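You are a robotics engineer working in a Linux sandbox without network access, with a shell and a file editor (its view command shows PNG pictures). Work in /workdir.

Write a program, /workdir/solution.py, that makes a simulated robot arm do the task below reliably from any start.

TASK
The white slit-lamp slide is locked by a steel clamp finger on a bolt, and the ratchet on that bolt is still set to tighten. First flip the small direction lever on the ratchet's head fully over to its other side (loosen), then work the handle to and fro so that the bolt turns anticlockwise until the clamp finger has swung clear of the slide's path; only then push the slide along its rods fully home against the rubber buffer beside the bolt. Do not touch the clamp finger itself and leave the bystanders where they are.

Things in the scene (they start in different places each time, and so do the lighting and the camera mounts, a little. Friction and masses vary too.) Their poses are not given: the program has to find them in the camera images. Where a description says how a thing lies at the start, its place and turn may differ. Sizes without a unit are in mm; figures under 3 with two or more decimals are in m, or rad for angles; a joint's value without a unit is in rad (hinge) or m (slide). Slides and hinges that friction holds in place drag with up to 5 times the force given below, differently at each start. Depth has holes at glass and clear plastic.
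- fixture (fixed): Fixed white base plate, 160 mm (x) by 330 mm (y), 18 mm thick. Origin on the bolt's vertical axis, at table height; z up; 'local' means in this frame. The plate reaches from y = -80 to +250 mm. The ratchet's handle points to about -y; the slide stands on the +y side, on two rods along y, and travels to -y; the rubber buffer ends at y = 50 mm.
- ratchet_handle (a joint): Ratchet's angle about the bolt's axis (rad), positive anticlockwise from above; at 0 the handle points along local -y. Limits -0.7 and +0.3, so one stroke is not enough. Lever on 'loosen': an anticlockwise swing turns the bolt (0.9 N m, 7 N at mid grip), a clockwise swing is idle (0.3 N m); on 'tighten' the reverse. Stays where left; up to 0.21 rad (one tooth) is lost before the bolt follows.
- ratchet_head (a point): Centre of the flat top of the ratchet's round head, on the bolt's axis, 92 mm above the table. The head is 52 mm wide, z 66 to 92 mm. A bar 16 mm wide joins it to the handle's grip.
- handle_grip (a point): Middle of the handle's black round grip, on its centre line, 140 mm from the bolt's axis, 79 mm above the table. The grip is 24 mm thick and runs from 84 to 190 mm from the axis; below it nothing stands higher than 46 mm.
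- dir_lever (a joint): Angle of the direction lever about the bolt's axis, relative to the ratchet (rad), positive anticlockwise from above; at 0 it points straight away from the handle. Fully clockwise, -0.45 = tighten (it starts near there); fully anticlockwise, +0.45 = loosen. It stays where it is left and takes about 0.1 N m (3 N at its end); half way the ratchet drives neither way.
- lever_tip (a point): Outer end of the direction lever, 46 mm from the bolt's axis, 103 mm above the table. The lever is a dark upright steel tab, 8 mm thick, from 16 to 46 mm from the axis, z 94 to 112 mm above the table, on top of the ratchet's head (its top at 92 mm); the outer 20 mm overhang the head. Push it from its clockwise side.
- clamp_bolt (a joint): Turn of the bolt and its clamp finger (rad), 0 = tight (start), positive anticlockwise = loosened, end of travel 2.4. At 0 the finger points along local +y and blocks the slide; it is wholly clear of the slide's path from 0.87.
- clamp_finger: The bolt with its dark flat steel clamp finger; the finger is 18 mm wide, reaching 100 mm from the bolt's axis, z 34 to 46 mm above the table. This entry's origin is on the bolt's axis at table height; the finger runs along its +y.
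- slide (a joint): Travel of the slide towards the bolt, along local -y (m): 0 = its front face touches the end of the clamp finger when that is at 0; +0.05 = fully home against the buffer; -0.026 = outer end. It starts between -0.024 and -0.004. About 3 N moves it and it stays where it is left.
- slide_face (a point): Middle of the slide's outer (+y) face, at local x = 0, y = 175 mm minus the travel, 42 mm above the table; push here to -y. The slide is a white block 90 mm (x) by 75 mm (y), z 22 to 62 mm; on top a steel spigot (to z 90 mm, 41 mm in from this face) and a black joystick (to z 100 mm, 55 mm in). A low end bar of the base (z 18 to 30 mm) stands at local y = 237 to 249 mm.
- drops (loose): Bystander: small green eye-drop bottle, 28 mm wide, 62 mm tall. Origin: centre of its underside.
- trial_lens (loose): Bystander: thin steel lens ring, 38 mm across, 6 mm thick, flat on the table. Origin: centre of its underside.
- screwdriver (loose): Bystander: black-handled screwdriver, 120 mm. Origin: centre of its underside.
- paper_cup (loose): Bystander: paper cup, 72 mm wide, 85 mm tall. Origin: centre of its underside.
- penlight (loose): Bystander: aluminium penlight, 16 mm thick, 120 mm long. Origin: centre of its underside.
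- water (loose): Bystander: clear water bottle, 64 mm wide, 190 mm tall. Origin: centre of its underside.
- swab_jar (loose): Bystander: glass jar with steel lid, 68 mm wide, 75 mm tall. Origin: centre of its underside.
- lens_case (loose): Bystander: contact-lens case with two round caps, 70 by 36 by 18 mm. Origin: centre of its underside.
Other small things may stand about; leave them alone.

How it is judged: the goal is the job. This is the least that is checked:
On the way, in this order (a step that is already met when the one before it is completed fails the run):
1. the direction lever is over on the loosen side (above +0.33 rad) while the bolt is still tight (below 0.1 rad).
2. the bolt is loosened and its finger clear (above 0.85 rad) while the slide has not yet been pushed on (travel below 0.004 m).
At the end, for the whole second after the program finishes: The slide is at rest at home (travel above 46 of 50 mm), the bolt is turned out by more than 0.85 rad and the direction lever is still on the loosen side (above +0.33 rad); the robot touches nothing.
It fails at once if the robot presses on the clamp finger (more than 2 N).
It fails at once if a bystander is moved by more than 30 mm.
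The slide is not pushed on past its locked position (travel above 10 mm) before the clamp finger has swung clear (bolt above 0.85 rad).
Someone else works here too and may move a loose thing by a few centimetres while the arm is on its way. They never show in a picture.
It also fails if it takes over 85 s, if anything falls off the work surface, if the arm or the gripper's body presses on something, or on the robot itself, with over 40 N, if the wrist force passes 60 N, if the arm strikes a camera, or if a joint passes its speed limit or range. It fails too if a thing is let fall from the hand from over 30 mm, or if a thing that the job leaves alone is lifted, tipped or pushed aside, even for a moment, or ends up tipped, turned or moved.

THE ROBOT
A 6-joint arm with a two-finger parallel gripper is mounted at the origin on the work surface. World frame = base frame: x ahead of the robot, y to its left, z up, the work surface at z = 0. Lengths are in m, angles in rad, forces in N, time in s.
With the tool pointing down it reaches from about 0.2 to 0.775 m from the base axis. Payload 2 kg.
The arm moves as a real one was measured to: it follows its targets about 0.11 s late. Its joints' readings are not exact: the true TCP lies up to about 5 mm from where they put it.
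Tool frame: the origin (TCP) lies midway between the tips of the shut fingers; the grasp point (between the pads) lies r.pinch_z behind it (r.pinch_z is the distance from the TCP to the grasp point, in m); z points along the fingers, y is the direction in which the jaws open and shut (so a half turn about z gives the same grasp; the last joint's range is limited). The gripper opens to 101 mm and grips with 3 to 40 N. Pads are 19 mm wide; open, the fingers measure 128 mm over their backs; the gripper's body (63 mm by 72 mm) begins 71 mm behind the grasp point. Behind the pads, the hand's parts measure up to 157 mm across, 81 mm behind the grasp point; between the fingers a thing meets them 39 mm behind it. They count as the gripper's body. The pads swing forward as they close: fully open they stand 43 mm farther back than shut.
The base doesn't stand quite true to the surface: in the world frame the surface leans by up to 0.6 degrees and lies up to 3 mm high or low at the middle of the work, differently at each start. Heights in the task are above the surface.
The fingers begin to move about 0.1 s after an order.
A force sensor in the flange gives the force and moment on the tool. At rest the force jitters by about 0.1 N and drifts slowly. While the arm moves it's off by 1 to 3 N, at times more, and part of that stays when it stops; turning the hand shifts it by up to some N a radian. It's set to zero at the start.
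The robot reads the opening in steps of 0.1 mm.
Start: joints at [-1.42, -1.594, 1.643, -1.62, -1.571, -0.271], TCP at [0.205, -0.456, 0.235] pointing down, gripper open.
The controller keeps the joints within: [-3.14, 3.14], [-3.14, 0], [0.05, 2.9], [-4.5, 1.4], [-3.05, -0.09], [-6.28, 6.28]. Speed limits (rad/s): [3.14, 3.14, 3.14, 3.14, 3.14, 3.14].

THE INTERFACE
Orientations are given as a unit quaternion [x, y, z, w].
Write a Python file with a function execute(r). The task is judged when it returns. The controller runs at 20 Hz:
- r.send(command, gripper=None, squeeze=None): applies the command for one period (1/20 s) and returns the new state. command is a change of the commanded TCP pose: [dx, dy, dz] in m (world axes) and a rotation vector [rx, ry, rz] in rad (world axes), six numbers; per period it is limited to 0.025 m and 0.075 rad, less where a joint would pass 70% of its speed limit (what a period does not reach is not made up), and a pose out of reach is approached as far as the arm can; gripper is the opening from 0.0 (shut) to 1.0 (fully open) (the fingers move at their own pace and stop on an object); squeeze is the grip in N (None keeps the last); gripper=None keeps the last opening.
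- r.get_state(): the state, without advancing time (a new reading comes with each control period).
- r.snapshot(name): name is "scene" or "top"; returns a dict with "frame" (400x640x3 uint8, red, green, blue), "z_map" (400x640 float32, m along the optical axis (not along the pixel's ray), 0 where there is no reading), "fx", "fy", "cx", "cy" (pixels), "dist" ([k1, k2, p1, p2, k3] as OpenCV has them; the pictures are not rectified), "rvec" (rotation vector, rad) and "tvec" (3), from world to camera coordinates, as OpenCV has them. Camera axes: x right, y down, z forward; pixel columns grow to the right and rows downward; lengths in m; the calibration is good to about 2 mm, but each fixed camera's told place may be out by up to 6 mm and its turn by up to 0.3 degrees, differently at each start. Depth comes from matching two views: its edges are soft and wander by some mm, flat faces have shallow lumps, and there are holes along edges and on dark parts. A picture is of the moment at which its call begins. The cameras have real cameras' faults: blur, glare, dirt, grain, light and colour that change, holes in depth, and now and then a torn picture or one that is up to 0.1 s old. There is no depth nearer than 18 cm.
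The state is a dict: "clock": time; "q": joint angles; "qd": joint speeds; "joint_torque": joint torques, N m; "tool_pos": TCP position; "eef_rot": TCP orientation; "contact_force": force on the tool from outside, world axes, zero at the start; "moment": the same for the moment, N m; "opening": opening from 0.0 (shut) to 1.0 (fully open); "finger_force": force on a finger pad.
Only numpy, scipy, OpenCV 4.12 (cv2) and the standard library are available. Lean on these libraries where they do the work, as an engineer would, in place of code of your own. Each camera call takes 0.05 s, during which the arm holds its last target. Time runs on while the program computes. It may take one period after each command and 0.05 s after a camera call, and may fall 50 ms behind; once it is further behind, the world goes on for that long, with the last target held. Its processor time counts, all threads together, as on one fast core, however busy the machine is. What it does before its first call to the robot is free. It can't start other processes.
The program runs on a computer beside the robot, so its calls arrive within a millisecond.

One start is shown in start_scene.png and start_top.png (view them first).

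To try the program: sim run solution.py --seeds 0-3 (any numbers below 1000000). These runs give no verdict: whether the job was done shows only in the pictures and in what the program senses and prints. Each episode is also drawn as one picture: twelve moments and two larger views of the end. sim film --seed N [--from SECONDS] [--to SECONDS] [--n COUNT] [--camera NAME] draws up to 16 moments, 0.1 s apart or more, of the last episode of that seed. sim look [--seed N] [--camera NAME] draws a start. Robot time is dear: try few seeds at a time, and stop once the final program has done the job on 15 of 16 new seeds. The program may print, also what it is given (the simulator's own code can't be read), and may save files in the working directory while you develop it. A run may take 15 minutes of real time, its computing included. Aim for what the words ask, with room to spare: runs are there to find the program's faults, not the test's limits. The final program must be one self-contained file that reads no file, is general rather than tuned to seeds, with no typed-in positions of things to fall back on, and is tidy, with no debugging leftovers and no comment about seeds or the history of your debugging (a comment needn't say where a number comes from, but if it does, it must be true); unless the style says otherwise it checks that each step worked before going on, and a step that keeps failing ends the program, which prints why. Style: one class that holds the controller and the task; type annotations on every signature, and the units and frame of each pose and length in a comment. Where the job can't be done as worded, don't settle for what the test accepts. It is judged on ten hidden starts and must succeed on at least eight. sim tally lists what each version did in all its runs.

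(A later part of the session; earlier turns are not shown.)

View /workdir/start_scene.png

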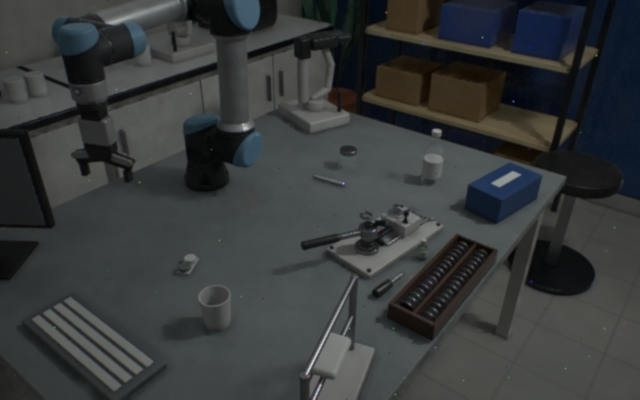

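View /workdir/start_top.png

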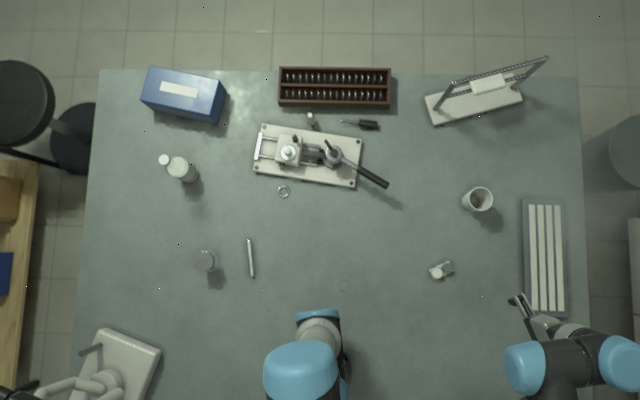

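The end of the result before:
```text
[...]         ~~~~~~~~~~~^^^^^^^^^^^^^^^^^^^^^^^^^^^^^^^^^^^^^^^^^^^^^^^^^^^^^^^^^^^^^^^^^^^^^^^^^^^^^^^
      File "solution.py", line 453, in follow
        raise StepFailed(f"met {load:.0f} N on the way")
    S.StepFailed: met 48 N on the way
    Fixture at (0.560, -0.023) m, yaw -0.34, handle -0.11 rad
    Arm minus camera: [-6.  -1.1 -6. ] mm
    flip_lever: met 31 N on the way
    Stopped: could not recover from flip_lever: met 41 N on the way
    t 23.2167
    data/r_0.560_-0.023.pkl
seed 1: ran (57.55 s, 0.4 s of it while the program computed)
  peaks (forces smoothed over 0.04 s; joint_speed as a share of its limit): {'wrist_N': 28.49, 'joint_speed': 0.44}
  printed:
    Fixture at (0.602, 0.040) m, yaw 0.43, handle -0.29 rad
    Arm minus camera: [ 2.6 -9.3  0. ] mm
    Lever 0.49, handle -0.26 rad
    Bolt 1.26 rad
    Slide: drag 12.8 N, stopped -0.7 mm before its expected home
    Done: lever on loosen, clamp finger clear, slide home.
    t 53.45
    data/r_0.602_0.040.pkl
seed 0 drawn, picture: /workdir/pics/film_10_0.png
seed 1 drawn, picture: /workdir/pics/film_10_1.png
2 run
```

```bash
cd /workdir; cat > tr.py <<'E'
import pickle,sys,numpy as np
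np.set_printoptions(precision=1,suppress=True,linewidth=170)
d=pickle.load(open(sys.argv[1],'rb'));t0,t1=map(float,sys.argv[2:4]);st=int(sys.argv[4])
c,s=np.cos(d['yaw']),np.sin(d['yaw']);R=np.array([[c,-s,0],[s,c,0],[0,0,1]])
for L in d['log'][::st]:
    if t0<=L['clock']<=t1:
        p=L['tool_pos']-d['shift'];p[2]-=p[:2]@d['table'][:2]+d['table'][2];p=(p-d['origin'])@R
        r=np.hypot(*p[:2]);b=np.arctan2(p[1],p[0]);F=L['F']@R;u=np.array([np.cos(b),np.sin(b),0]);t=np.array([-u[1],u[0],0])
        print(f"{L['clock']:.2f} xyz{p*1e3} r{r*1e3:.1f} b{b:.3f} Fr{F@u:6.1f} Ft{F@t:6.1f} Fz{F[2]:6.1f} M{L['moment']} op{L['opening']*101:.1f} ff{L['finger_force']:.0f}",[n for n in L['names'] if n not in('attempt','run','execute')][-3:])
E
python3 tr.py data/r_0.560_-0.023.pkl 17 24 2; python3 tr.py data/r_0.602_0.040.pkl 18 54 4
```

View /workdir/pics/film_10_1.png

```text
17.02 xyz[ 36.    2.  130.1] r36.1 b0.055 Fr   0.8 Ft  -1.9 Fz  -0.8 M[-0.1 -0.1 -0. ] op-0.0 ff0 ['move', 'go_to', 'flip_lever']
17.12 xyz[ 37.    4.6 130.1] r37.3 b0.123 Fr   1.7 Ft  -1.9 Fz  -0.4 M[-0.1 -0.1 -0. ] op-0.0 ff0 ['move', 'go_to', 'flip_lever']
17.22 xyz[ 38.2   7.8 130.1] r39.0 b0.201 Fr   1.1 Ft  -0.9 Fz  -0.1 M[-0.1 -0.1 -0. ] op-0.0 ff0 ['move', 'go_to', 'flip_lever']
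17.32 xyz[ 39.5  11.3 130. ] r41.1 b0.278 Fr   1.6 Ft  -1.8 Fz  -0.4 M[-0.  -0.1 -0. ] op-0.0 ff0 ['move', 'go_to', 'flip_lever']
17.42 xyz[ 40.8  14.7 130. ] r43.3 b0.346 Fr   1.5 Ft  -1.7 Fz  -1.3 M[-0. -0.  0.] op-0.0 ff0 ['move', 'go_to', 'flip_lever']
17.52 xyz[ 41.9  17.6 130. ] r45.4 b0.398 Fr   1.2 Ft  -1.7 Fz  -1.5 M[-0.  0.  0.] op-0.0 ff0 ['move', 'go_to', 'flip_lever']
17.62 xyz[ 42.7  19.8 130. ] r47.0 b0.434 Fr   0.5 Ft   1.3 Fz  -2.9 M[-0.  0. -0.] op-0.0 ff0 ['move', 'go_to', 'flip_lever']
17.72 xyz[ 43.1  20.9 130. ] r47.9 b0.452 Fr  -0.8 Ft  -0.4 Fz  -0.7 M[0. 0. 0.] op-0.0 ff0 ['tare', 'go_to', 'flip_lever']
17.82 xyz[ 43.2  21.2 130. ] r48.1 b0.457 Fr  -0.8 Ft   0.3 Fz  -0.8 M[0. 0. 0.] op-0.0 ff0 ['tare', 'go_to', 'flip_lever']
17.92 xyz[ 43.2  21.3 130. ] r48.2 b0.458 Fr  -0.4 Ft   0.3 Fz  -0.5 M[0. 0. 0.] op-0.0 ff0 ['tare', 'go_to', 'flip_lever']
18.02 xyz[ 43.3  21.3 129.7] r48.2 b0.457 Fr  -0.0 Ft  -0.2 Fz   0.2 M[0. 0. 0.] op-0.0 ff0 ['move', 'go_to', 'flip_lever']
18.12 xyz[ 43.3  21.3 126.7] r48.3 b0.457 Fr   0.5 Ft   0.5 Fz   1.0 M[ 0.  0. -0.] op-0.0 ff0 ['move', 'go_to', 'flip_lever']
18.22 xyz[ 43.4  21.3 120. ] r48.3 b0.456 Fr   0.7 Ft  -0.9 Fz  -0.4 M[-0.  0.  0.] op-0.0 ff0 ['move', 'go_to', 'flip_lever']
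18.32 xyz[ 43.3  21.3 111.3] r48.2 b0.457 Fr   0.7 Ft  -1.1 Fz  -0.3 M[-0.  0. -0.] op-0.0 ff0 ['move', 'go_to', 'flip_lever']
18.42 xyz[ 43.2  21.3 103.2] r48.1 b0.458 Fr   0.1 Ft  -1.3 Fz   1.4 M[-0.  0.  0.] op-0.0 ff0 ['move', 'go_to', 'flip_lever']
18.52 xyz[43.1 21.3 98.4] r48.1 b0.458 Fr   1.1 Ft  -0.9 Fz  -0.3 M[-0.  0. -0.] op-0.0 ff0 ['hold', 'tare', 'flip_lever']
18.62 xyz[43.2 21.2 97.1] r48.1 b0.457 Fr   0.5 Ft  -0.4 Fz   0.7 M[ 0.  0. -0.] op-0.0 ff0 ['hold', 'tare', 'flip_lever']
18.72 xyz[43.2 21.2 97. ] r48.1 b0.457 Fr   0.3 Ft  -0.5 Fz   0.1 M[0. 0. 0.] op-0.0 ff0 ['hold', 'tare', 'flip_lever']
18.82 xyz[43.2 21.3 97. ] r48.2 b0.457 Fr  -0.1 Ft   0.0 Fz  -0.2 M[-0.  0. -0.] op-0.0 ff0 ['flip_lever', 'main']
18.92 xyz[42.8 22.1 97. ] r48.2 b0.477 Fr   0.5 Ft  -0.6 Fz  -0.2 M[-0.  0. -0.] op-0.0 ff0 ['flip_lever', 'main']
19.02 xyz[42.  23.5 97. ] r48.2 b0.510 Fr   0.5 Ft  -0.6 Fz  -0.6 M[-0.  0.  0.] op-0.0 ff0 ['flip_lever', 'main']
19.12 xyz[41.2 24.9 97. ] r48.2 b0.544 Fr  -0.4 Ft  -1.0 Fz  -0.5 M[0. 0. 0.] op-0.0 ff0 ['flip_lever', 'main']
19.22 xyz[40.3 26.4 97. ] r48.2 b0.579 Fr   0.2 Ft  -0.1 Fz  -0.1 M[0. 0. 0.] op-0.0 ff0 ['flip_lever', 'main']
19.32 xyz[39.4 27.8 97. ] r48.2 b0.614 Fr  -0.4 Ft  -0.4 Fz  -0.9 M[-0.   0.1  0. ] op-0.0 ff0 ['flip_lever', 'main']
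19.42 xyz[38.3 29.1 97. ] r48.2 b0.650 Fr  -0.8 Ft  -1.1 Fz  -1.8 M[-0.   0.1  0. ] op-0.0 ff0 ['flip_lever', 'main']
19.52 xyz[37.3 30.4 97. ] r48.2 b0.684 Fr  -0.0 Ft  -0.4 Fz  -0.3 M[0.  0.1 0. ] op-0.0 ff0 ['flip_lever', 'main']
19.62 xyz[36.2 31.7 97. ] r48.2 b0.719 Fr   0.9 Ft  -0.8 Fz  -0.2 M[-0.   0.1  0. ] op-0.0 ff0 ['flip_lever', 'main']
19.72 xyz[35.1 33.  97. ] r48.2 b0.754 Fr   0.0 Ft   0.3 Fz  -0.5 M[-0.   0.1  0. ] op-0.0 ff0 ['flip_lever', 'main']
19.82 xyz[33.9 34.2 97. ] r48.2 b0.789 Fr   0.1 Ft  -0.7 Fz  -0.3 M[-0.   0.1  0. ] op-0.0 ff0 ['flip_lever', 'main']
19.92 xyz[33.2 35.  97.1] r48.2 b0.812 Fr   0.0 Ft  -4.6 Fz  -2.9 M[-1.7 -1.5  0. ] op-0.0 ff3 ['flip_lever', 'main']
20.02 xyz[32.2 35.9 97.1] r48.2 b0.840 Fr   1.9 Ft  -8.2 Fz  -3.6 M[-1.7 -1.8  0.1] op-0.0 ff4 ['flip_lever', 'main']
20.12 xyz[30.9 37.  97.1] r48.2 b0.875 Fr   3.2 Ft  -7.9 Fz  -4.7 M[-1.7 -1.8  0. ] op-0.0 ff4 ['flip_lever', 'main']
20.22 xyz[29.6 38.1 97.1] r48.2 b0.911 Fr   2.2 Ft  -8.6 Fz  -3.9 M[-1.6 -1.8  0.1] op-0.0 ff4 ['flip_lever', 'main']
20.32 xyz[28.2 39.1 97.1] r48.2 b0.946 Fr   2.0 Ft  -8.6 Fz  -4.6 M[-1.5 -1.9  0.1] op-0.0 ff4 ['flip_lever', 'main']
20.42 xyz[26.8 40.1 97.1] r48.2 b0.981 Fr   1.0 Ft  -8.8 Fz  -3.8 M[-1.5 -2.   0.1] op-0.0 ff4 ['flip_lever', 'main']
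20.52 xyz[25.4 41.  97.1] r48.2 b1.016 Fr   2.7 Ft  -8.6 Fz  -4.8 M[-1.4 -2.1  0.1] op-0.0 ff4 ['flip_lever', 'main']
20.62 xyz[24.  41.8 97.1] r48.2 b1.051 Fr   2.7 Ft  -8.4 Fz  -4.9 M[-1.4 -2.2  0.1] op-0.0 ff4 ['flip_lever', 'main']
20.72 xyz[22.5 42.7 97.1] r48.2 b1.086 Fr   2.8 Ft  -8.4 Fz  -5.8 M[-1.3 -2.2  0.1] op-0.0 ff4 ['flip_lever', 'main']
20.82 xyz[21.  43.4 97.1] r48.2 b1.121 Fr   2.0 Ft  -7.6 Fz  -5.0 M[-1.3 -2.3  0.1] op-0.0 ff4 ['flip_lever', 'main']
20.92 xyz[19.4 44.2 97.1] r48.2 b1.156 Fr   2.0 Ft  -8.6 Fz  -5.3 M[-1.2 -2.3  0.1] op-0.0 ff4 ['flip_lever', 'main']
21.02 xyz[17.9 44.8 97.1] r48.2 b1.192 Fr   2.1 Ft  -9.0 Fz  -5.4 M[-1.1 -2.3  0.1] op-0.0 ff4 ['flip_lever', 'main']
21.12 xyz[16.3 45.4 97.1] r48.3 b1.227 Fr   1.8 Ft  -9.1 Fz  -4.7 M[-1.  -2.4  0.1] op-0.0 ff4 ['flip_lever', 'main']
21.22 xyz[14.6 46.  97.1] r48.2 b1.262 Fr   2.3 Ft  -8.4 Fz  -4.5 M[-0.9 -2.4  0.1] op-0.0 ff4 ['flip_lever', 'main']
21.32 xyz[13.  46.5 97.1] r48.2 b1.297 Fr   2.6 Ft  -8.9 Fz  -5.0 M[-0.9 -2.4  0.1] op-0.0 ff4 ['flip_lever', 'main']
21.42 xyz[11.4 46.9 97.1] r48.3 b1.333 Fr   1.9 Ft  -8.1 Fz  -4.4 M[-0.8 -2.4  0.1] op-0.0 ff4 ['flip_lever', 'main']
21.52 xyz[ 9.7 47.3 97.1] r48.3 b1.368 Fr   1.3 Ft  -8.0 Fz  -6.1 M[-0.7 -2.4  0.1] op-0.0 ff4 ['flip_lever', 'main']
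21.62 xyz[ 8.  47.6 97.1] r48.3 b1.404 Fr   2.4 Ft  -8.4 Fz  -6.5 M[-0.7 -2.4  0.1] op-0.0 ff4 ['flip_lever', 'main']
21.72 xyz[ 6.4 47.9 97.1] r48.3 b1.439 Fr   2.5 Ft  -8.3 Fz  -6.5 M[-0.6 -2.4  0.1] op-0.0 ff4 ['flip_lever', 'main']
21.82 xyz[ 4.7 48.  97.1] r48.3 b1.474 Fr   3.0 Ft  -8.2 Fz  -4.7 M[-0.5 -2.5  0.1] op-0.0 ff4 ['flip_lever', 'main']
21.92 xyz[ 3.  48.2 97.1] r48.3 b1.509 Fr   1.4 Ft  -8.6 Fz  -4.2 M[-0.4 -2.4  0.1] op-0.0 ff4 ['flip_lever', 'main']
22.02 xyz[ 1.3 48.3 97.1] r48.3 b1.544 Fr   2.0 Ft  -6.9 Fz  -5.6 M[-0.4 -2.5  0.1] op0.0 ff4 ['flip_lever', 'main']
22.12 xyz[-0.4 48.3 97.1] r48.3 b1.579 Fr   1.4 Ft  -8.7 Fz  -4.5 M[-0.3 -2.5  0.1] op0.0 ff4 ['flip_lever', 'main']
22.22 xyz[-2.1 48.2 97.1] r48.3 b1.615 Fr   1.3 Ft  -7.9 Fz  -5.7 M[-0.2 -2.4  0.1] op0.0 ff4 ['flip_lever', 'main']
22.32 xyz[-3.5 48.2 97.2] r48.4 b1.643 Fr   2.0 Ft  -9.3 Fz  -5.7 M[-0.3 -4.3  0.2] op0.0 ff7 ['flip_lever', 'main']
22.42 xyz[-5.1 48.1 97.2] r48.4 b1.676 Fr   3.8 Ft -12.2 Fz  -8.1 M[-0.1 -4.   0.2] op0.0 ff7 ['flip_lever', 'main']
22.52 xyz[-6.8 47.9 97.2] r48.4 b1.711 Fr   2.3 Ft -12.1 Fz  -8.4 M[-0.  -4.   0.2] op0.0 ff7 ['flip_lever', 'main']
22.62 xyz[-8.2 47.7 97.2] r48.4 b1.741 Fr   1.5 Ft -13.7 Fz  -8.3 M[-0.  -5.6  0.2] op0.0 ff9 ['flip_lever', 'main']
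22.72 xyz[-9.2 47.6 97.3] r48.5 b1.763 Fr   2.3 Ft -21.3 Fz -13.7 M[ 0.1 -7.9  0.3] op0.1 ff13 ['hold', 'flip_lever']
22.82 xyz[-9.7 47.6 97.4] r48.6 b1.771 Fr   3.6 Ft -26.3 Fz -16.3 M[ 0.2 -8.7  0.3] op0.1 ff14 ['hold', 'flip_lever']
22.92 xyz[-9.7 47.6 97.4] r48.6 b1.772 Fr   4.8 Ft -27.5 Fz -16.8 M[ 0.2 -8.7  0.3] op0.1 ff14 ['hold', 'flip_lever']
23.02 xyz[-9.5 47.7 97.3] r48.6 b1.767 Fr   4.0 Ft -26.3 Fz -16.6 M[ 0.5 -7.4  0.2] op0.1 ff12 ['follow', 'move', 'flip_lever']
23.12 xyz[-9.9 47.5 97.8] r48.5 b1.776 Fr   3.3 Ft -24.3 Fz -15.2 M[-0.2 -9.6  0.3] op0.2 ff15 ['move', 'rise', 'inspect']
23.22 xyz[-10.1  47.6  99.4] r48.6 b1.779 Fr   3.9 Ft -30.7 Fz -33.3 M[ 0.5 -9.3  0.3] op0.2 ff15 ['move', 'rise', 'inspect']
23.32 xyz[-9.8 47.7 99. ] r48.7 b1.774 Fr   5.5 Ft -22.2 Fz  -6.3 M[ 0.4 -7.8  0.3] op0.1 ff12 ['move', 'rise', 'inspect']
23.42 xyz[-10.4  47.6 103.4] r48.7 b1.786 Fr   3.3 Ft -32.0 Fz -35.7 M[ 0.6 -9.7  0.3] op0.2 ff15 ['move', 'rise', 'inspect']
23.52 xyz[ -9.6  47.9 103. ] r48.9 b1.769 Fr   5.3 Ft -23.4 Fz -19.3 M[ 1.4 -5.   0.2] op-0.0 ff9 ['move', 'rise', 'inspect']
18.18 xyz[ 45.9  12.5 130.2] r47.6 b0.266 Fr   0.3 Ft  -0.2 Fz  -0.5 M[0.  0.  0.1] op-0.0 ff0 ['move', 'go_to', 'flip_lever']
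18.38 xyz[ 46.3  13.2 130.2] r48.2 b0.278 Fr  -0.2 Ft  -0.7 Fz  -0.4 M[-0.  -0.   0.1] op-0.0 ff0 ['tare', 'go_to', 'flip_lever']
18.58 xyz[ 46.4  13.2 129.2] r48.2 b0.276 Fr   0.1 Ft   0.1 Fz   1.0 M[0.  0.  0.1] op-0.0 ff0 ['move', 'go_to', 'flip_lever']
18.78 xyz[ 46.4  13.1 117.8] r48.2 b0.276 Fr  -0.3 Ft  -0.4 Fz   0.2 M[-0.   0.   0.1] op-0.0 ff0 ['move', 'go_to', 'flip_lever']
18.98 xyz[ 46.3  13.2 102.3] r48.1 b0.278 Fr   0.2 Ft  -0.6 Fz   0.6 M[-0.  -0.   0.1] op-0.0 ff0 ['move', 'go_to', 'flip_lever']
19.18 xyz[46.3 13.2 97.1] r48.1 b0.278 Fr   0.4 Ft  -0.1 Fz  -0.1 M[-0.  -0.   0.1] op-0.0 ff0 ['hold', 'tare', 'flip_lever']
19.38 xyz[46.3 13.2 97. ] r48.2 b0.278 Fr  -0.1 Ft  -0.1 Fz   0.2 M[-0.  -0.   0.1] op-0.0 ff0 ['flip_lever', 'main']
19.58 xyz[45.6 15.6 97. ] r48.2 b0.329 Fr  -0.6 Ft  -0.8 Fz  -1.0 M[ 0.  -0.   0.1] op-0.0 ff0 ['flip_lever', 'main']
19.78 xyz[44.3 18.8 97. ] r48.2 b0.400 Fr  -0.8 Ft  -0.1 Fz  -0.6 M[ 0.  -0.   0.1] op-0.0 ff0 ['flip_lever', 'main']
19.98 xyz[42.9 21.8 97. ] r48.2 b0.470 Fr  -0.4 Ft  -0.4 Fz  -0.5 M[ 0.  -0.   0.1] op-0.0 ff0 ['flip_lever', 'main']
20.18 xyz[41.3 24.7 97. ] r48.2 b0.540 Fr   0.4 Ft   0.5 Fz  -0.2 M[0.  0.  0.1] op-0.0 ff0 ['flip_lever', 'main']
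20.38 xyz[40.  26.9 97.1] r48.2 b0.593 Fr   2.2 Ft  -8.5 Fz  -5.8 M[-0.6 -2.6  0.2] op-0.0 ff4 ['flip_lever', 'main']
20.58 xyz[38.  29.7 97.1] r48.2 b0.663 Fr   2.4 Ft  -8.9 Fz  -3.7 M[-0.5 -2.6  0.1] op0.0 ff4 ['flip_lever', 'main']
20.78 xyz[35.8 32.3 97.1] r48.2 b0.734 Fr   1.5 Ft  -8.0 Fz  -4.3 M[-0.4 -2.6  0.2] op0.0 ff4 ['flip_lever', 'main']
20.98 xyz[33.5 34.7 97.1] r48.2 b0.804 Fr   1.3 Ft  -8.6 Fz  -4.8 M[-0.3 -2.6  0.2] op0.0 ff4 ['flip_lever', 'main']
21.18 xyz[30.9 37.  97.1] r48.2 b0.875 Fr   1.4 Ft  -8.2 Fz  -5.8 M[-0.1 -2.7  0.2] op0.0 ff4 ['flip_lever', 'main']
21.38 xyz[28.2 39.1 97.1] r48.2 b0.945 Fr   1.3 Ft  -8.2 Fz  -5.0 M[-0.  -2.6  0.2] op0.0 ff4 ['flip_lever', 'main']
21.58 xyz[25.5 41.  97.1] r48.2 b1.015 Fr   1.2 Ft  -8.6 Fz  -4.6 M[ 0.1 -2.7  0.2] op0.0 ff4 ['flip_lever', 'main']
21.78 xyz[22.5 42.6 97.1] r48.2 b1.084 Fr   0.2 Ft  -9.4 Fz  -4.6 M[ 0.2 -2.8  0.2] op0.0 ff4 ['flip_lever', 'main']
21.98 xyz[19.5 44.1 97.1] r48.2 b1.154 Fr  -0.1 Ft  -8.9 Fz  -6.2 M[ 0.3 -2.8  0.2] op0.0 ff4 ['flip_lever', 'main']
22.18 xyz[16.4 45.3 97. ] r48.2 b1.224 Fr   0.0 Ft  -9.4 Fz  -6.5 M[ 0.4 -2.8  0.2] op0.0 ff4 ['flip_lever', 'main']
22.38 xyz[13.2 46.4 97.1] r48.2 b1.294 Fr   0.1 Ft  -9.6 Fz  -5.2 M[ 0.6 -2.8  0.2] op0.0 ff4 ['flip_lever', 'main']
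22.58 xyz[ 9.9 47.2 97.1] r48.2 b1.364 Fr  -0.1 Ft  -8.9 Fz  -5.7 M[ 0.7 -2.8  0.3] op0.0 ff4 ['flip_lever', 'main']
22.78 xyz[ 6.6 47.8 97. ] r48.2 b1.434 Fr  -1.8 Ft  -9.5 Fz  -5.8 M[ 0.9 -2.7  0.2] op0.0 ff4 ['flip_lever', 'main']
22.98 xyz[ 4.4 48.3 97.2] r48.5 b1.480 Fr   0.7 Ft -22.0 Fz -10.8 M[ 2.7 -6.4  0.3] op0.1 ff10 ['hold', 'flip_lever']
23.18 xyz[ 3.5 48.4 97.2] r48.6 b1.499 Fr   0.8 Ft -20.5 Fz -11.0 M[ 2.6 -6.2  0.3] op0.1 ff10 ['hold', 'flip_lever']
23.38 xyz[ 6.8 47.6 96.9] r48.1 b1.429 Fr   2.7 Ft  -1.6 Fz  -1.1 M[0.  0.  0.2] op-0.0 ff0 ['follow', 'move', 'flip_lever']
23.58 xyz[ 10.8  47.  103.6] r48.3 b1.346 Fr   0.0 Ft  -0.4 Fz  -2.2 M[0.  0.  0.1] op-0.0 ff0 ['rise', 'inspect', 'flip_lever']
23.78 xyz[ 11.2  46.9 141.2] r48.2 b1.337 Fr  -0.3 Ft   1.2 Fz  -2.6 M[0.  0.  0.1] op-0.0 ff0 ['rise', 'inspect', 'flip_lever']
23.98 xyz[ 11.5  46.7 194.3] r48.1 b1.330 Fr  -0.5 Ft  -0.6 Fz  -0.6 M[0.  0.  0.2] op-0.0 ff0 ['rise', 'inspect', 'flip_lever']
24.18 xyz[ 11.5  46.7 232. ] r48.1 b1.330 Fr   0.7 Ft   1.5 Fz   1.1 M[0.  0.  0.2] op-0.0 ff0 ['rise', 'inspect', 'flip_lever']
24.38 xyz[  6.5  45.1 238.6] r45.5 b1.427 Fr  -0.6 Ft  -0.7 Fz  -0.3 M[ 0.2 -0.1  0.2] op-0.0 ff0 ['move', 'inspect', 'flip_lever']
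24.58 xyz[-21.1  34.2 238.7] r40.2 b2.124 Fr  -0.5 Ft  -1.5 Fz  -1.2 M[ 0.1 -0.1  0.2] op-0.0 ff0 ['move', 'inspect', 'flip_lever']
24.78 xyz[-72.2  14.3 238.7] r73.6 b2.946 Fr  -2.1 Ft  -0.7 Fz  -1.0 M[ 0.1 -0.   0.2] op-0.0 ff0 ['move', 'inspect', 'flip_lever']
24.98 xyz[-138.9  -11.8  238.6] r139.4 b-3.057 Fr  -1.6 Ft   0.4 Fz  -0.9 M[ 0.1 -0.   0.2] op-0.0 ff0 ['move', 'inspect', 'flip_lever']
25.18 xyz[-211.1  -39.8  238.4] r214.8 b-2.955 Fr  -2.2 Ft   0.4 Fz  -0.3 M[0.  0.  0.2] op-0.0 ff0 ['move', 'inspect', 'flip_lever']
25.38 xyz[-277.7  -65.5  238.1] r285.3 b-2.910 Fr   0.4 Ft  -0.4 Fz  -1.0 M[-0.   0.1  0.2] op-0.0 ff0 ['move', 'inspect', 'flip_lever']
25.58 xyz[-328.8  -85.   237.8] r339.6 b-2.889 Fr   0.8 Ft   0.8 Fz  -2.0 M[-0.   0.1  0.2] op-0.0 ff0 ['move', 'inspect', 'flip_lever']
25.78 xyz[-356.5  -95.4  237.6] r369.1 b-2.880 Fr   1.2 Ft   1.7 Fz  -0.4 M[-0.   0.1  0.2] op-0.0 ff0 ['move', 'inspect', 'flip_lever']
25.98 xyz[-361.3  -97.2  237.6] r374.2 b-2.879 Fr  -0.5 Ft  -0.3 Fz  -0.4 M[0.  0.  0.2] op-0.0 ff0 ['hold', 'inspect', 'flip_lever']
26.43 xyz[-359.2  -97.6  237.6] r372.2 b-2.876 Fr   0.6 Ft  -0.1 Fz  -0.7 M[0.  0.1 0.1] op11.4 ff0 ['move', 'go_to', 'loosen_bolt']
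26.63 xyz[-333.8 -101.6  238. ] r348.9 b-2.846 Fr   0.6 Ft  -0.5 Fz  -1.2 M[0.  0.1 0.2] op36.8 ff0 ['move', 'go_to', 'loosen_bolt']
26.83 xyz[-280.5 -109.7  238.6] r301.2 b-2.769 Fr   1.2 Ft   0.1 Fz  -0.0 M[0.  0.1 0.2] op50.0 ff0 ['move', 'go_to', 'loosen_bolt']
27.03 xyz[-209.9 -120.3  239.2] r241.9 b-2.621 Fr  -0.5 Ft   0.1 Fz   0.1 M[0.1 0.  0.2] op50.0 ff0 ['move', 'go_to', 'loosen_bolt']
27.23 xyz[-137.2 -130.9  239.7] r189.6 b-2.379 Fr   0.2 Ft  -0.3 Fz  -0.8 M[ 0.1 -0.   0.2] op50.0 ff0 ['move', 'go_to', 'loosen_bolt']
27.43 xyz[ -77.7 -139.4  239.8] r159.6 b-2.079 Fr  -1.2 Ft   0.8 Fz   0.9 M[ 0.1 -0.1  0.1] op50.0 ff0 ['move', 'go_to', 'loosen_bolt']
27.63 xyz[ -44.4 -144.1  239.8] r150.8 b-1.870 Fr  -0.5 Ft   0.6 Fz  -0.2 M[ 0.1 -0.1  0.1] op50.0 ff0 ['move', 'go_to', 'loosen_bolt']
27.83 xyz[ -38.5 -145.1  233.2] r150.1 b-1.830 Fr   0.2 Ft  -0.3 Fz   1.1 M[0.1 0.  0.1] op50.0 ff0 ['move', 'go_to', 'loosen_bolt']
28.03 xyz[ -38.3 -145.2  197.4] r150.2 b-1.829 Fr   1.0 Ft   0.9 Fz  -0.6 M[0.  0.  0.1] op50.0 ff0 ['move', 'go_to', 'loosen_bolt']
28.23 xyz[ -38.5 -145.   152.4] r150.0 b-1.831 Fr  -0.4 Ft  -0.1 Fz  -0.6 M[0.1 0.  0.1] op50.0 ff0 ['move', 'go_to', 'loosen_bolt']
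28.43 xyz[ -38.7 -144.8  131.8] r149.9 b-1.832 Fr   2.1 Ft   0.3 Fz  -1.1 M[0.1 0.  0.1] op50.0 ff0 ['tare', 'go_to', 'loosen_bolt']
28.63 xyz[ -38.6 -145.   130.9] r150.0 b-1.831 Fr   0.0 Ft   0.0 Fz   0.0 M[0.  0.  0.1] op50.0 ff0 ['move', 'go_to', 'loosen_bolt']
28.83 xyz[ -38.5 -145.   127.7] r150.0 b-1.830 Fr  -0.0 Ft   1.0 Fz   1.0 M[0.  0.  0.1] op50.0 ff0 ['move', 'go_to', 'loosen_bolt']
29.03 xyz[ -38.5 -145.   116.2] r150.0 b-1.830 Fr  -0.5 Ft   0.3 Fz   0.7 M[0.1 0.  0.1] op50.0 ff0 ['move', 'go_to', 'loosen_bolt']
29.23 xyz[ -38.5 -145.    98.8] r150.0 b-1.830 Fr  -0.8 Ft  -0.8 Fz   0.6 M[0.  0.  0.1] op50.0 ff0 ['move', 'go_to', 'loosen_bolt']
29.43 xyz[ -38.6 -144.9   80.8] r150.0 b-1.831 Fr  -0.9 Ft  -0.2 Fz   0.3 M[0.1 0.  0.1] op50.0 ff0 ['move', 'go_to', 'loosen_bolt']
< truncated lines 123-130 >
... Fr  -0.7 Ft   0.4 Fz   0.3 M[0.1 0.  0.1] op26.9 ff0 ['hold', 'set_gap', 'loosen_bolt']
31.23 xyz[ -38.1 -145.1   62. ] r150.0 b-1.828 Fr  -1.0 Ft   0.2 Fz   0.3 M[0.  0.1 0.1] op26.9 ff0 ['follow', 'swing', 'loosen_bolt']
31.43 xyz[ -33.5 -146.2   62. ] r150.0 b-1.796 Fr  -1.5 Ft  -5.7 Fz   3.8 M[-0.   2.2  0.1] op27.1 ff3 ['follow', 'swing', 'loosen_bolt']
31.63 xyz[ -23.1 -148.1   61.8] r149.9 b-1.726 Fr  -3.1 Ft -12.2 Fz   5.8 M[-0.3  4.   0. ] op27.2 ff6 ['follow', 'swing', 'loosen_bolt']
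31.83 xyz[  -8.3 -149.7   61.8] r149.9 b-1.626 Fr  -2.8 Ft -12.0 Fz   5.3 M[-0.7  3.9 -0. ] op27.2 ff6 ['follow', 'swing', 'loosen_bolt']
32.03 xyz[   7.4 -149.8   61.7] r149.9 b-1.522 Fr  -3.4 Ft -11.9 Fz   4.0 M[-1.1  3.8 -0. ] op27.2 ff6 ['follow', 'swing', 'loosen_bolt']
32.23 xyz[  20.7 -148.6   61.7] r150.0 b-1.432 Fr  -3.2 Ft -11.8 Fz   3.8 M[-1.3  3.7 -0. ] op27.2 ff6 ['follow', 'swing', 'loosen_bolt']
32.43 xyz[  29.  -147.2   61.7] r150.0 b-1.376 Fr  -3.3 Ft -10.9 Fz   3.1 M[-1.5  3.6 -0. ] op27.2 ff6 ['follow', 'swing', 'loosen_bolt']
32.63 xyz[  30.9 -146.9   61.7] r150.1 b-1.363 Fr  -3.1 Ft -12.3 Fz   3.3 M[-1.4  2.9  0. ] op27.2 ff5 ['follow', 'swing', 'loosen_bolt']
32.83 xyz[  28.2 -147.3   61.9] r150.0 b-1.381 Fr  -0.9 Ft   0.2 Fz   0.5 M[0.1 0.  0.1] op27.1 ff0 ['follow', 'swing', 'loosen_bolt']
33.03 xyz[  19.7 -148.5   62. ] r149.8 b-1.439 Fr   0.5 Ft   5.6 Fz  -0.5 M[ 1.  -2.1  0.1] op27.1 ff4 ['follow', 'swing', 'loosen_bolt']
33.23 xyz[   6.7 -149.6   62.1] r149.7 b-1.526 Fr   1.7 Ft  12.7 Fz  -2.9 M[ 1.3 -3.6  0.2] op27.2 ff6 ['follow', 'swing', 'loosen_bolt']
33.43 xyz[ -10.7 -149.4   62.1] r149.8 b-1.642 Fr   1.4 Ft   7.4 Fz  -3.6 M[ 0.6 -1.7  0.1] op27.2 ff3 ['follow', 'swing', 'loosen_bolt']
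33.63 xyz[ -28.5 -146.9   62.2] r149.7 b-1.763 Fr  -1.4 Ft  10.9 Fz  -4.6 M[ 0.8 -3.7  0.2] op27.2 ff6 ['follow', 'swing', 'loosen_bolt']
33.83 xyz[ -46.5 -142.3   62.2] r149.7 b-1.886 Fr  -0.7 Ft  11.7 Fz  -4.5 M[ 0.4 -3.2  0.2] op27.2 ff5 ['follow', 'swing', 'loosen_bolt']
34.03 xyz[ -62.6 -136.    62.2] r149.8 b-2.002 Fr  -0.1 Ft   6.3 Fz  -1.7 M[ 0.4 -2.3  0.2] op27.2 ff4 ['follow', 'swing', 'loosen_bolt']
34.23 xyz[ -74.3 -129.9   62.3] r149.7 b-2.090 Fr  -1.2 Ft  11.3 Fz  -5.3 M[ 0.2 -3.6  0.2] op27.2 ff6 ['follow', 'swing', 'loosen_bolt']
34.43 xyz[ -82.7 -124.9   62.2] r149.8 b-2.156 Fr  -1.1 Ft   5.0 Fz  -2.4 M[ 0.2 -1.7  0.2] op27.2 ff3 ['follow', 'swing', 'loosen_bolt']
34.63 xyz[ -86.2 -122.5   62.3] r149.8 b-2.184 Fr  -1.7 Ft   5.3 Fz   0.6 M[ 0.2 -1.5  0.2] op27.2 ff2 ['follow', 'swing', 'loosen_bolt']
34.83 xyz[ -85.6 -123.1   62. ] r149.9 b-2.179 Fr  -0.1 Ft   0.3 Fz   0.3 M[0.1 0.1 0.1] op27.1 ff0 ['follow', 'swing', 'loosen_bolt']
35.03 xyz[ -80.4 -126.6   62. ] r149.9 b-2.137 Fr  -0.6 Ft  -6.3 Fz   5.3 M[0.5 1.9 0.1] op27.2 ff3 ['follow', 'swing', 'loosen_bolt']
35.23 xyz[ -70.4 -132.4   61.9] r149.9 b-2.059 Fr  -0.0 Ft  -6.1 Fz   2.7 M[0.3 1.9 0.1] op27.2 ff3 ['follow', 'swing', 'loosen_bolt']
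35.43 xyz[ -56.8 -138.7   61.8] r149.9 b-1.960 Fr  -2.1 Ft  -6.3 Fz   2.9 M[0.3 4.1 0.1] op27.2 ff6 ['follow', 'swing', 'loosen_bolt']
35.63 xyz[ -40.1 -144.4   61.8] r149.9 b-1.842 Fr  -2.0 Ft -12.9 Fz   6.0 M[-0.1  4.   0. ] op27.2 ff6 ['follow', 'swing', 'loosen_bolt']
35.83 xyz[ -21.9 -148.3   61.7] r149.9 b-1.717 Fr  -1.8 Ft -12.0 Fz   5.9 M[-0.5  4.   0. ] op27.2 ff6 ['follow', 'swing', 'loosen_bolt']
36.03 xyz[  -4.2 -149.9   61.7] r149.9 b-1.599 Fr  -3.1 Ft -12.3 Fz   5.5 M[-0.8  3.9  0. ] op27.2 ff6 ['follow', 'swing', 'loosen_bolt']
36.23 xyz[  11.2 -149.6   61.7] r150.0 b-1.496 Fr  -3.0 Ft -12.5 Fz   4.1 M[-1.2  3.7  0. ] op27.2 ff6 ['follow', 'swing', 'loosen_bolt']
36.43 xyz[  22.8 -148.3   61.7] r150.0 b-1.418 Fr  -1.6 Ft -11.5 Fz   4.1 M[-1.4  3.6  0. ] op27.2 ff6 ['follow', 'swing', 'loosen_bolt']
36.63 xyz[  29.5 -147.1   61.6] r150.0 b-1.373 Fr  -2.4 Ft -12.0 Fz   3.0 M[-1.6  3.5 -0. ] op27.2 ff6 ['follow', 'swing', 'loosen_bolt']
36.83 xyz[  30.9 -146.9   61.7] r150.1 b-1.364 Fr  -2.1 Ft -11.6 Fz   2.9 M[-1.4  2.6  0. ] op27.2 ff5 ['follow', 'swing', 'loosen_bolt']
37.03 xyz[  27.4 -147.5   62. ] r150.0 b-1.387 Fr  -0.7 Ft  -0.1 Fz   0.8 M[0.1 0.  0.1] op27.1 ff0 ['follow', 'swing', 'loosen_bolt']
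37.23 xyz[  17.6 -148.8   62.1] r149.8 b-1.453 Fr   0.2 Ft   6.9 Fz  -2.2 M[ 1.3 -2.8  0.1] op27.2 ff5 ['follow', 'swing', 'loosen_bolt']
37.43 xyz[   3.  -149.7   62.1] r149.7 b-1.551 Fr  -0.0 Ft  14.5 Fz  -4.6 M[ 1.2 -3.6  0.1] op27.2 ff6 ['follow', 'swing', 'loosen_bolt']
37.63 xyz[ -15.  -149.    62.1] r149.8 b-1.671 Fr  -0.7 Ft   6.2 Fz  -0.5 M[ 0.6 -1.7  0.1] op27.2 ff3 ['follow', 'swing', 'loosen_bolt']
37.83 xyz[ -31.2 -146.4   62.2] r149.7 b-1.781 Fr  -0.7 Ft  12.8 Fz  -5.2 M[ 0.8 -3.6  0.2] op27.2 ff6 ['follow', 'swing', 'loosen_bolt']
38.03 xyz[ -45.2 -142.7   62.2] r149.7 b-1.877 Fr  -1.4 Ft  10.7 Fz  -3.9 M[ 0.6 -3.   0.2] op27.2 ff5 ['follow', 'swing', 'loosen_bolt']
38.23 xyz[ -54.5 -139.5   62.2] r149.8 b-1.943 Fr  -1.4 Ft   5.9 Fz  -1.2 M[ 0.5 -1.6  0.2] op27.2 ff3 ['follow', 'swing', 'loosen_bolt']
38.43 xyz[ -57.5 -138.3   62.2] r149.8 b-1.965 Fr  -0.3 Ft   6.2 Fz  -0.6 M[ 0.4 -1.6  0.2] op27.2 ff3 ['follow', 'swing', 'loosen_bolt']
38.63 xyz[ -55.1 -139.5   62. ] r150.0 b-1.947 Fr  -0.5 Ft   0.2 Fz  -0.4 M[0.  0.1 0.1] op27.1 ff0 ['follow', 'swing', 'loosen_bolt']
38.83 xyz[ -47.2 -142.3   61.8] r149.9 b-1.891 Fr  -2.5 Ft -12.8 Fz   8.2 M[0.2 4.  0.1] op27.2 ff6 ['follow', 'swing', 'loosen_bolt']
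39.03 xyz[ -33.6 -146.1   61.8] r149.9 b-1.797 Fr  -2.8 Ft -12.3 Fz   5.6 M[-0.1  4.   0. ] op27.2 ff6 ['follow', 'swing', 'loosen_bolt']
39.23 xyz[ -17.  -149.    61.7] r149.9 b-1.684 Fr  -3.3 Ft -11.6 Fz   6.1 M[-0.5  4.   0. ] op27.2 ff6 ['follow', 'swing', 'loosen_bolt']
39.43 xyz[   0.2 -149.9   61.7] r149.9 b-1.569 Fr  -4.1 Ft -12.0 Fz   4.3 M[-0.9  3.9  0. ] op27.2 ff6 ['follow', 'swing', 'loosen_bolt']
39.63 xyz[  15.3 -149.2   61.7] r150.0 b-1.469 Fr  -2.4 Ft -11.6 Fz   3.1 M[-1.2  3.7  0. ] op27.2 ff6 ['follow', 'swing', 'loosen_bolt']
39.83 xyz[  26.  -147.7   61.7] r150.0 b-1.397 Fr  -3.6 Ft -11.7 Fz   3.4 M[-1.5  3.6 -0. ] op27.2 ff6 ['follow', 'swing', 'loosen_bolt']
40.03 xyz[  30.8 -146.8   61.7] r150.0 b-1.364 Fr  -2.6 Ft -12.0 Fz   2.8 M[-1.5  3.5 -0. ] op27.2 ff6 ['set_gap', 'loosen_bolt']
40.23 xyz[  32.7 -146.4   62. ] r150.0 b-1.351 Fr  -0.4 Ft   0.2 Fz   0.5 M[0.1 0.1 0.1] op45.0 ff0 ['hold', 'set_gap', 'loosen_bolt']
40.43 xyz[  32.7 -146.4   62. ] r150.0 b-1.351 Fr  -0.7 Ft  -0.2 Fz   1.0 M[0.  0.1 0.1] op50.0 ff0 ['hold', 'set_gap', 'loosen_bolt']
40.63 xyz[  32.6 -146.3   62.6] r149.9 b-1.351 Fr  -0.6 Ft   0.1 Fz   0.1 M[0.1 0.1 0.1] op50.0 ff0 ['rise', 'inspect', 'loosen_bolt']
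40.83 xyz[  32.5 -146.2   86.2] r149.8 b-1.352 Fr  -1.5 Ft   1.8 Fz  -0.7 M[0.  0.  0.1] op50.0 ff0 ['rise', 'inspect', 'loosen_bolt']
41.03 xyz[  32.9 -146.6  142.9] r150.2 b-1.350 Fr  -0.7 Ft   0.1 Fz   1.5 M[0.  0.  0.1] op50.0 ff0 ['rise', 'inspect', 'loosen_bolt']
41.23 xyz[  33.1 -146.7  203.9] r150.4 b-1.349 Fr   0.4 Ft   1.2 Fz   0.3 M[0.  0.1 0.1] op50.0 ff0 ['rise', 'inspect', 'loosen_bolt']
41.43 xyz[  33.  -146.7  237.4] r150.3 b-1.350 Fr  -0.6 Ft  -0.3 Fz   3.0 M[0.  0.  0.1] op50.0 ff0 ['move', 'inspect', 'loosen_bolt']
41.63 xyz[  23.1 -145.2  240.2] r147.1 b-1.413 Fr   0.7 Ft   0.3 Fz   0.6 M[ 0.1 -0.1  0.1] op50.0 ff0 ['move', 'inspect', 'loosen_bolt']
41.83 xyz[ -12.8 -140.9  240.1] r141.5 b-1.662 Fr  -0.9 Ft   0.6 Fz   0.0 M[ 0.1 -0.1  0.1] op50.0 ff0 ['move', 'inspect', 'loosen_bolt']
42.03 xyz[ -71.9 -133.7  240. ] r151.9 b-2.064 Fr  -2.0 Ft   1.7 Fz   0.1 M[ 0.  -0.   0.1] op50.0 ff0 ['move', 'inspect', 'loosen_bolt']
42.23 xyz[-145.2 -124.8  239.6] r191.4 b-2.432 Fr  -0.4 Ft   0.4 Fz   0.7 M[0.  0.  0.1] op50.0 ff0 ['move', 'inspect', 'loosen_bolt']
42.43 xyz[-221.3 -115.3  239.1] r249.6 b-2.661 Fr  -0.6 Ft  -1.4 Fz   0.2 M[0.  0.1 0.1] op50.0 ff0 ['move', 'inspect', 'loosen_bolt']
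42.63 xyz[-288.6 -106.8  238.5] r307.8 b-2.787 Fr  -0.8 Ft  -2.2 Fz   1.0 M[0.  0.1 0.1] op50.0 ff0 ['move', 'inspect', 'loosen_bolt']
42.83 xyz[-337.  -100.5  238. ] r351.7 b-2.852 Fr   0.3 Ft   1.9 Fz   0.5 M[-0.   0.2  0.1] op50.0 ff0 ['move', 'inspect', 'loosen_bolt']
43.03 xyz[-359.2  -97.6  237.8] r372.2 b-2.876 Fr   0.6 Ft   0.0 Fz   0.1 M[0.  0.2 0.1] op50.0 ff0 ['hold', 'inspect', 'loosen_bolt']
43.55 xyz[-361.4  -97.2  237.6] r374.3 b-2.879 Fr  -0.9 Ft  -0.5 Fz   0.6 M[0.1 0.1 0.1] op50.0 ff0 ['set_gap', 'go_to', 'push_slide']
43.75 xyz[-358.4  -94.6  237.6] r370.6 b-2.884 Fr   0.7 Ft   0.8 Fz   0.0 M[-0.1  0.1  0.1] op32.2 ff0 ['move', 'go_to', 'push_slide']
43.95 xyz[-340.   -78.7  237.6] r349.0 b-2.914 Fr   1.4 Ft   0.9 Fz   0.0 M[-0.   0.1  0.1] op6.9 ff0 ['move', 'go_to', 'push_slide']
44.15 xyz[-305.3  -48.7  237.6] r309.1 b-2.983 Fr   1.2 Ft   1.4 Fz   0.8 M[-0.   0.1  0.1] op-0.0 ff0 ['move', 'go_to', 'push_slide']
44.35 xyz[-257.7   -7.5  237.6] r257.8 b-3.113 Fr   0.9 Ft  -0.7 Fz   0.8 M[-0.   0.1  0.1] op-0.0 ff0 ['move', 'go_to', 'push_slide']
44.55 xyz[-202.3   40.7  237.7] r206.4 b2.943 Fr  -1.0 Ft  -1.5 Fz   0.0 M[0.  0.1 0.1] op-0.0 ff0 ['move', 'go_to', 'push_slide']
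44.75 xyz[-144.7   91.1  237.7] r171.0 b2.580 Fr   2.2 Ft   0.4 Fz  -1.9 M[0.1 0.  0.1] op-0.0 ff0 ['move', 'go_to', 'push_slide']
44.95 xyz[-90.8 138.3 237.7] r165.5 b2.152 Fr  -0.2 Ft  -0.5 Fz  -0.1 M[0.1 0.  0.1] op-0.0 ff0 ['move', 'go_to', 'push_slide']
45.15 xyz[-46.1 177.6 237.6] r183.5 b1.825 Fr   1.1 Ft   0.5 Fz   0.8 M[0.1 0.  0.1] op-0.0 ff0 ['move', 'go_to', 'push_slide']
45.35 xyz[-15.3 204.8 237.4] r205.4 b1.645 Fr   0.7 Ft  -1.3 Fz  -0.4 M[ 0.1 -0.   0.1] op-0.0 ff0 ['move', 'go_to', 'push_slide']
45.55 xyz[ -1.4 217.1 237.3] r217.1 b1.577 Fr   0.5 Ft   0.1 Fz  -0.0 M[0.1 0.  0.1] op-0.0 ff0 ['move', 'go_to', 'push_slide']
45.75 xyz[  0.3 218.2 224.3] r218.2 b1.569 Fr  -0.7 Ft   0.5 Fz   1.4 M[0.  0.  0.1] op-0.0 ff0 ['move', 'go_to', 'push_slide']
45.95 xyz[  0.3 218.2 182.9] r218.2 b1.569 Fr   0.0 Ft   0.4 Fz   0.5 M[0.  0.1 0.1] op-0.0 ff0 ['move', 'go_to', 'push_slide']
46.15 xyz[ -0.1 218.3 141.4] r218.3 b1.571 Fr   1.6 Ft  -1.9 Fz  -1.0 M[0.  0.  0.1] op-0.0 ff0 ['move', 'go_to', 'push_slide']
46.35 xyz[ -0.1 218.3 128.6] r218.3 b1.571 Fr   0.8 Ft  -0.2 Fz   0.6 M[0.1 0.1 0.1] op-0.0 ff0 ['tare', 'go_to', 'push_slide']
46.55 xyz[ -0.  218.3 128.2] r218.3 b1.571 Fr   0.1 Ft  -0.1 Fz  -0.1 M[0.  0.1 0.1] op-0.0 ff0 ['move', 'go_to', 'push_slide']
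46.75 xyz[  0.1 218.3 124.1] r218.3 b1.571 Fr  -0.2 Ft  -0.5 Fz  -0.7 M[0.  0.1 0.1] op-0.0 ff0 ['move', 'go_to', 'push_slide']
46.95 xyz[  0.1 218.3 113.2] r218.3 b1.570 Fr   0.4 Ft  -0.8 Fz  -1.4 M[0.  0.1 0.1] op-0.0 ff0 ['move', 'go_to', 'push_slide']
47.15 xyz[  0.1 218.3  97.2] r218.3 b1.570 Fr   0.8 Ft  -1.0 Fz  -1.7 M[0.1 0.  0.1] op-0.0 ff0 ['move', 'go_to', 'push_slide']
47.35 xyz[  0.  218.3  79. ] r218.3 b1.571 Fr   0.4 Ft   0.5 Fz  -0.8 M[0.  0.1 0.1] op-0.0 ff0 ['move', 'go_to', 'push_slide']
47.55 xyz[  0.  218.3  62.3] r218.3 b1.571 Fr  -0.5 Ft  -1.6 Fz  -0.2 M[0.  0.  0.1] op-0.0 ff0 ['move', 'go_to', 'push_slide']
47.75 xyz[ -0.1 218.3  49.7] r218.3 b1.571 Fr   0.2 Ft  -0.8 Fz  -1.0 M[0.  0.  0.1] op-0.0 ff0 ['move', 'go_to', 'push_slide']
47.95 xyz[ -0.1 218.3  43.9] r218.3 b1.571 Fr   0.2 Ft  -1.0 Fz  -0.8 M[0.1 0.  0.1] op-0.0 ff0 ['hold', 'tare', 'push_slide']
48.15 xyz[ -0.  218.3  43.4] r218.3 b1.571 Fr   0.4 Ft  -1.1 Fz  -0.2 M[0.  0.  0.1] op-0.0 ff0 ['hold', 'tare', 'push_slide']
48.35 xyz[  0.  215.3  43.4] r215.3 b1.571 Fr   0.5 Ft   0.3 Fz  -0.5 M[0.1 0.  0.1] op-0.0 ff0 ['creep', 'push_slide']
48.55 xyz[  0.  209.3  43.4] r209.3 b1.571 Fr   0.5 Ft   0.6 Fz  -0.8 M[0.  0.1 0.1] op-0.0 ff0 ['creep', 'push_slide']
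48.75 xyz[  0.  203.3  43.5] r203.3 b1.571 Fr   0.7 Ft   0.7 Fz  -1.1 M[0.  0.  0.1] op-0.0 ff0 ['creep', 'push_slide']
48.95 xyz[  0.  197.3  43.5] r197.3 b1.571 Fr  -0.2 Ft   0.7 Fz  -0.3 M[0.1 0.  0.1] op-0.0 ff0 ['creep', 'push_slide']
49.15 xyz[  0.  192.3  43.5] r192.3 b1.571 Fr  -0.1 Ft   0.7 Fz  -0.7 M[3.7 2.  0.2] op-0.0 ff6 ['creep', 'push_slide']
49.35 xyz[  0.  187.   43.6] r187.0 b1.571 Fr  12.0 Ft   1.5 Fz   2.5 M[3.5 1.9 0.2] op-0.0 ff6 ['creep', 'push_slide']
49.55 xyz[  0.  181.1  43.6] r181.1 b1.571 Fr  12.3 Ft   1.9 Fz   2.8 M[3.5 1.9 0.2] op-0.0 ff6 ['creep', 'push_slide']
49.75 xyz[  0.  175.1  43.6] r175.1 b1.571 Fr  11.3 Ft   2.2 Fz   2.3 M[3.5 1.9 0.2] op-0.0 ff6 ['creep', 'push_slide']
49.95 xyz[  0.  169.1  43.7] r169.1 b1.571 Fr  12.5 Ft   1.7 Fz   3.2 M[3.5 1.9 0.2] op-0.0 ff6 ['creep', 'push_slide']
50.15 xyz[  0.  163.1  43.7] r163.1 b1.571 Fr  12.5 Ft   1.5 Fz   2.5 M[3.5 1.9 0.2] op-0.0 ff6 ['creep', 'push_slide']
50.35 xyz[  0.  157.1  43.7] r157.1 b1.571 Fr  13.2 Ft   2.2 Fz   2.0 M[3.5 1.9 0.2] op-0.0 ff6 ['creep', 'push_slide']
50.55 xyz[  0.  151.1  43.8] r151.1 b1.571 Fr  11.7 Ft   1.8 Fz   3.3 M[3.6 1.9 0.2] op-0.0 ff6 ['creep', 'push_slide']
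50.75 xyz[  0.  145.5  43.8] r145.5 b1.571 Fr  12.3 Ft   1.6 Fz   2.2 M[3.4 1.8 0.2] op-0.0 ff6 ['creep', 'push_slide']
50.95 xyz[  0.  143.4  43.8] r143.4 b1.571 Fr  12.4 Ft   0.6 Fz   2.2 M[3.5 1.8 0.2] op-0.0 ff6 ['creep', 'push_slide']
51.15 xyz[  0.  141.8  43.8] r141.8 b1.571 Fr  12.8 Ft   0.6 Fz   1.7 M[3.5 1.8 0.2] op-0.0 ff6 ['creep', 'push_slide']
51.35 xyz[  0.  140.2  43.8] r140.2 b1.571 Fr  12.9 Ft   1.5 Fz   1.5 M[3.5 1.8 0.2] op-0.0 ff6 ['creep', 'push_slide']
51.55 xyz[  0.  138.6  43.8] r138.6 b1.571 Fr  12.5 Ft   1.3 Fz   1.6 M[3.5 1.8 0.2] op-0.0 ff6 ['creep', 'push_slide']
51.75 xyz[  0.  137.   43.8] r137.0 b1.571 Fr  12.8 Ft   1.5 Fz   1.3 M[3.5 1.8 0.2] op-0.0 ff6 ['creep', 'push_slide']
51.95 xyz[  0.  135.4  43.9] r135.4 b1.571 Fr  12.6 Ft   1.3 Fz   1.9 M[3.5 1.8 0.2] op-0.0 ff6 ['creep', 'push_slide']
52.15 xyz[  0.1 134.8  43.9] r134.8 b1.570 Fr  18.6 Ft   2.5 Fz   4.7 M[5.9 3.4 0.2] op-0.0 ff11 ['creep', 'push_slide']
52.35 xyz[  0.  134.6  43.9] r134.6 b1.570 Fr  26.8 Ft   4.0 Fz   7.9 M[7.4 4.5 0.2] op-0.0 ff13 ['hold', 'push_slide']
52.55 xyz[  0.1 134.7  43.9] r134.7 b1.570 Fr  26.8 Ft   3.7 Fz   8.0 M[7.3 4.4 0.2] op-0.0 ff13 ['follow', 'move', 'push_slide']
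52.75 xyz[  0.  137.6  44. ] r137.6 b1.571 Fr   0.1 Ft   1.5 Fz  -0.6 M[0.1 0.1 0.1] op-0.0 ff0 ['follow', 'move', 'push_slide']
52.95 xyz[ -0.3 141.   51.2] r141.0 b1.573 Fr   0.7 Ft   1.5 Fz  -2.0 M[0.  0.1 0.1] op-0.0 ff0 ['move', 'rise', 'push_slide']
53.15 xyz[  0.  140.9  90.4] r140.9 b1.571 Fr   0.8 Ft   1.3 Fz  -2.4 M[0.  0.1 0.1] op-0.0 ff0 ['move', 'rise', 'push_slide']
53.35 xyz[  0.4 140.8 139.5] r140.8 b1.568 Fr   0.2 Ft   0.7 Fz   0.6 M[0.  0.  0.1] op-0.0 ff0 ['move', 'rise', 'push_slide']
53.55 xyz[  0.2 140.8 162.6] r140.8 b1.569 Fr   0.9 Ft   1.2 Fz  -0.7 M[0.  0.  0.1] op-0.0 ff0 ['move', 'rise', 'inspect']
53.75 xyz[ -0.1 141.  185.6] r141.0 b1.571 Fr  -0.3 Ft   0.2 Fz  -2.1 M[0.  0.1 0.1] op-0.0 ff0 ['move', 'rise', 'inspect']
53.95 xyz[  0.3 140.8 224. ] r140.8 b1.569 Fr  -0.6 Ft   1.3 Fz  -1.0 M[0.  0.1 0.1] op-0.0 ff0 ['move', 'rise', 'inspect']
```

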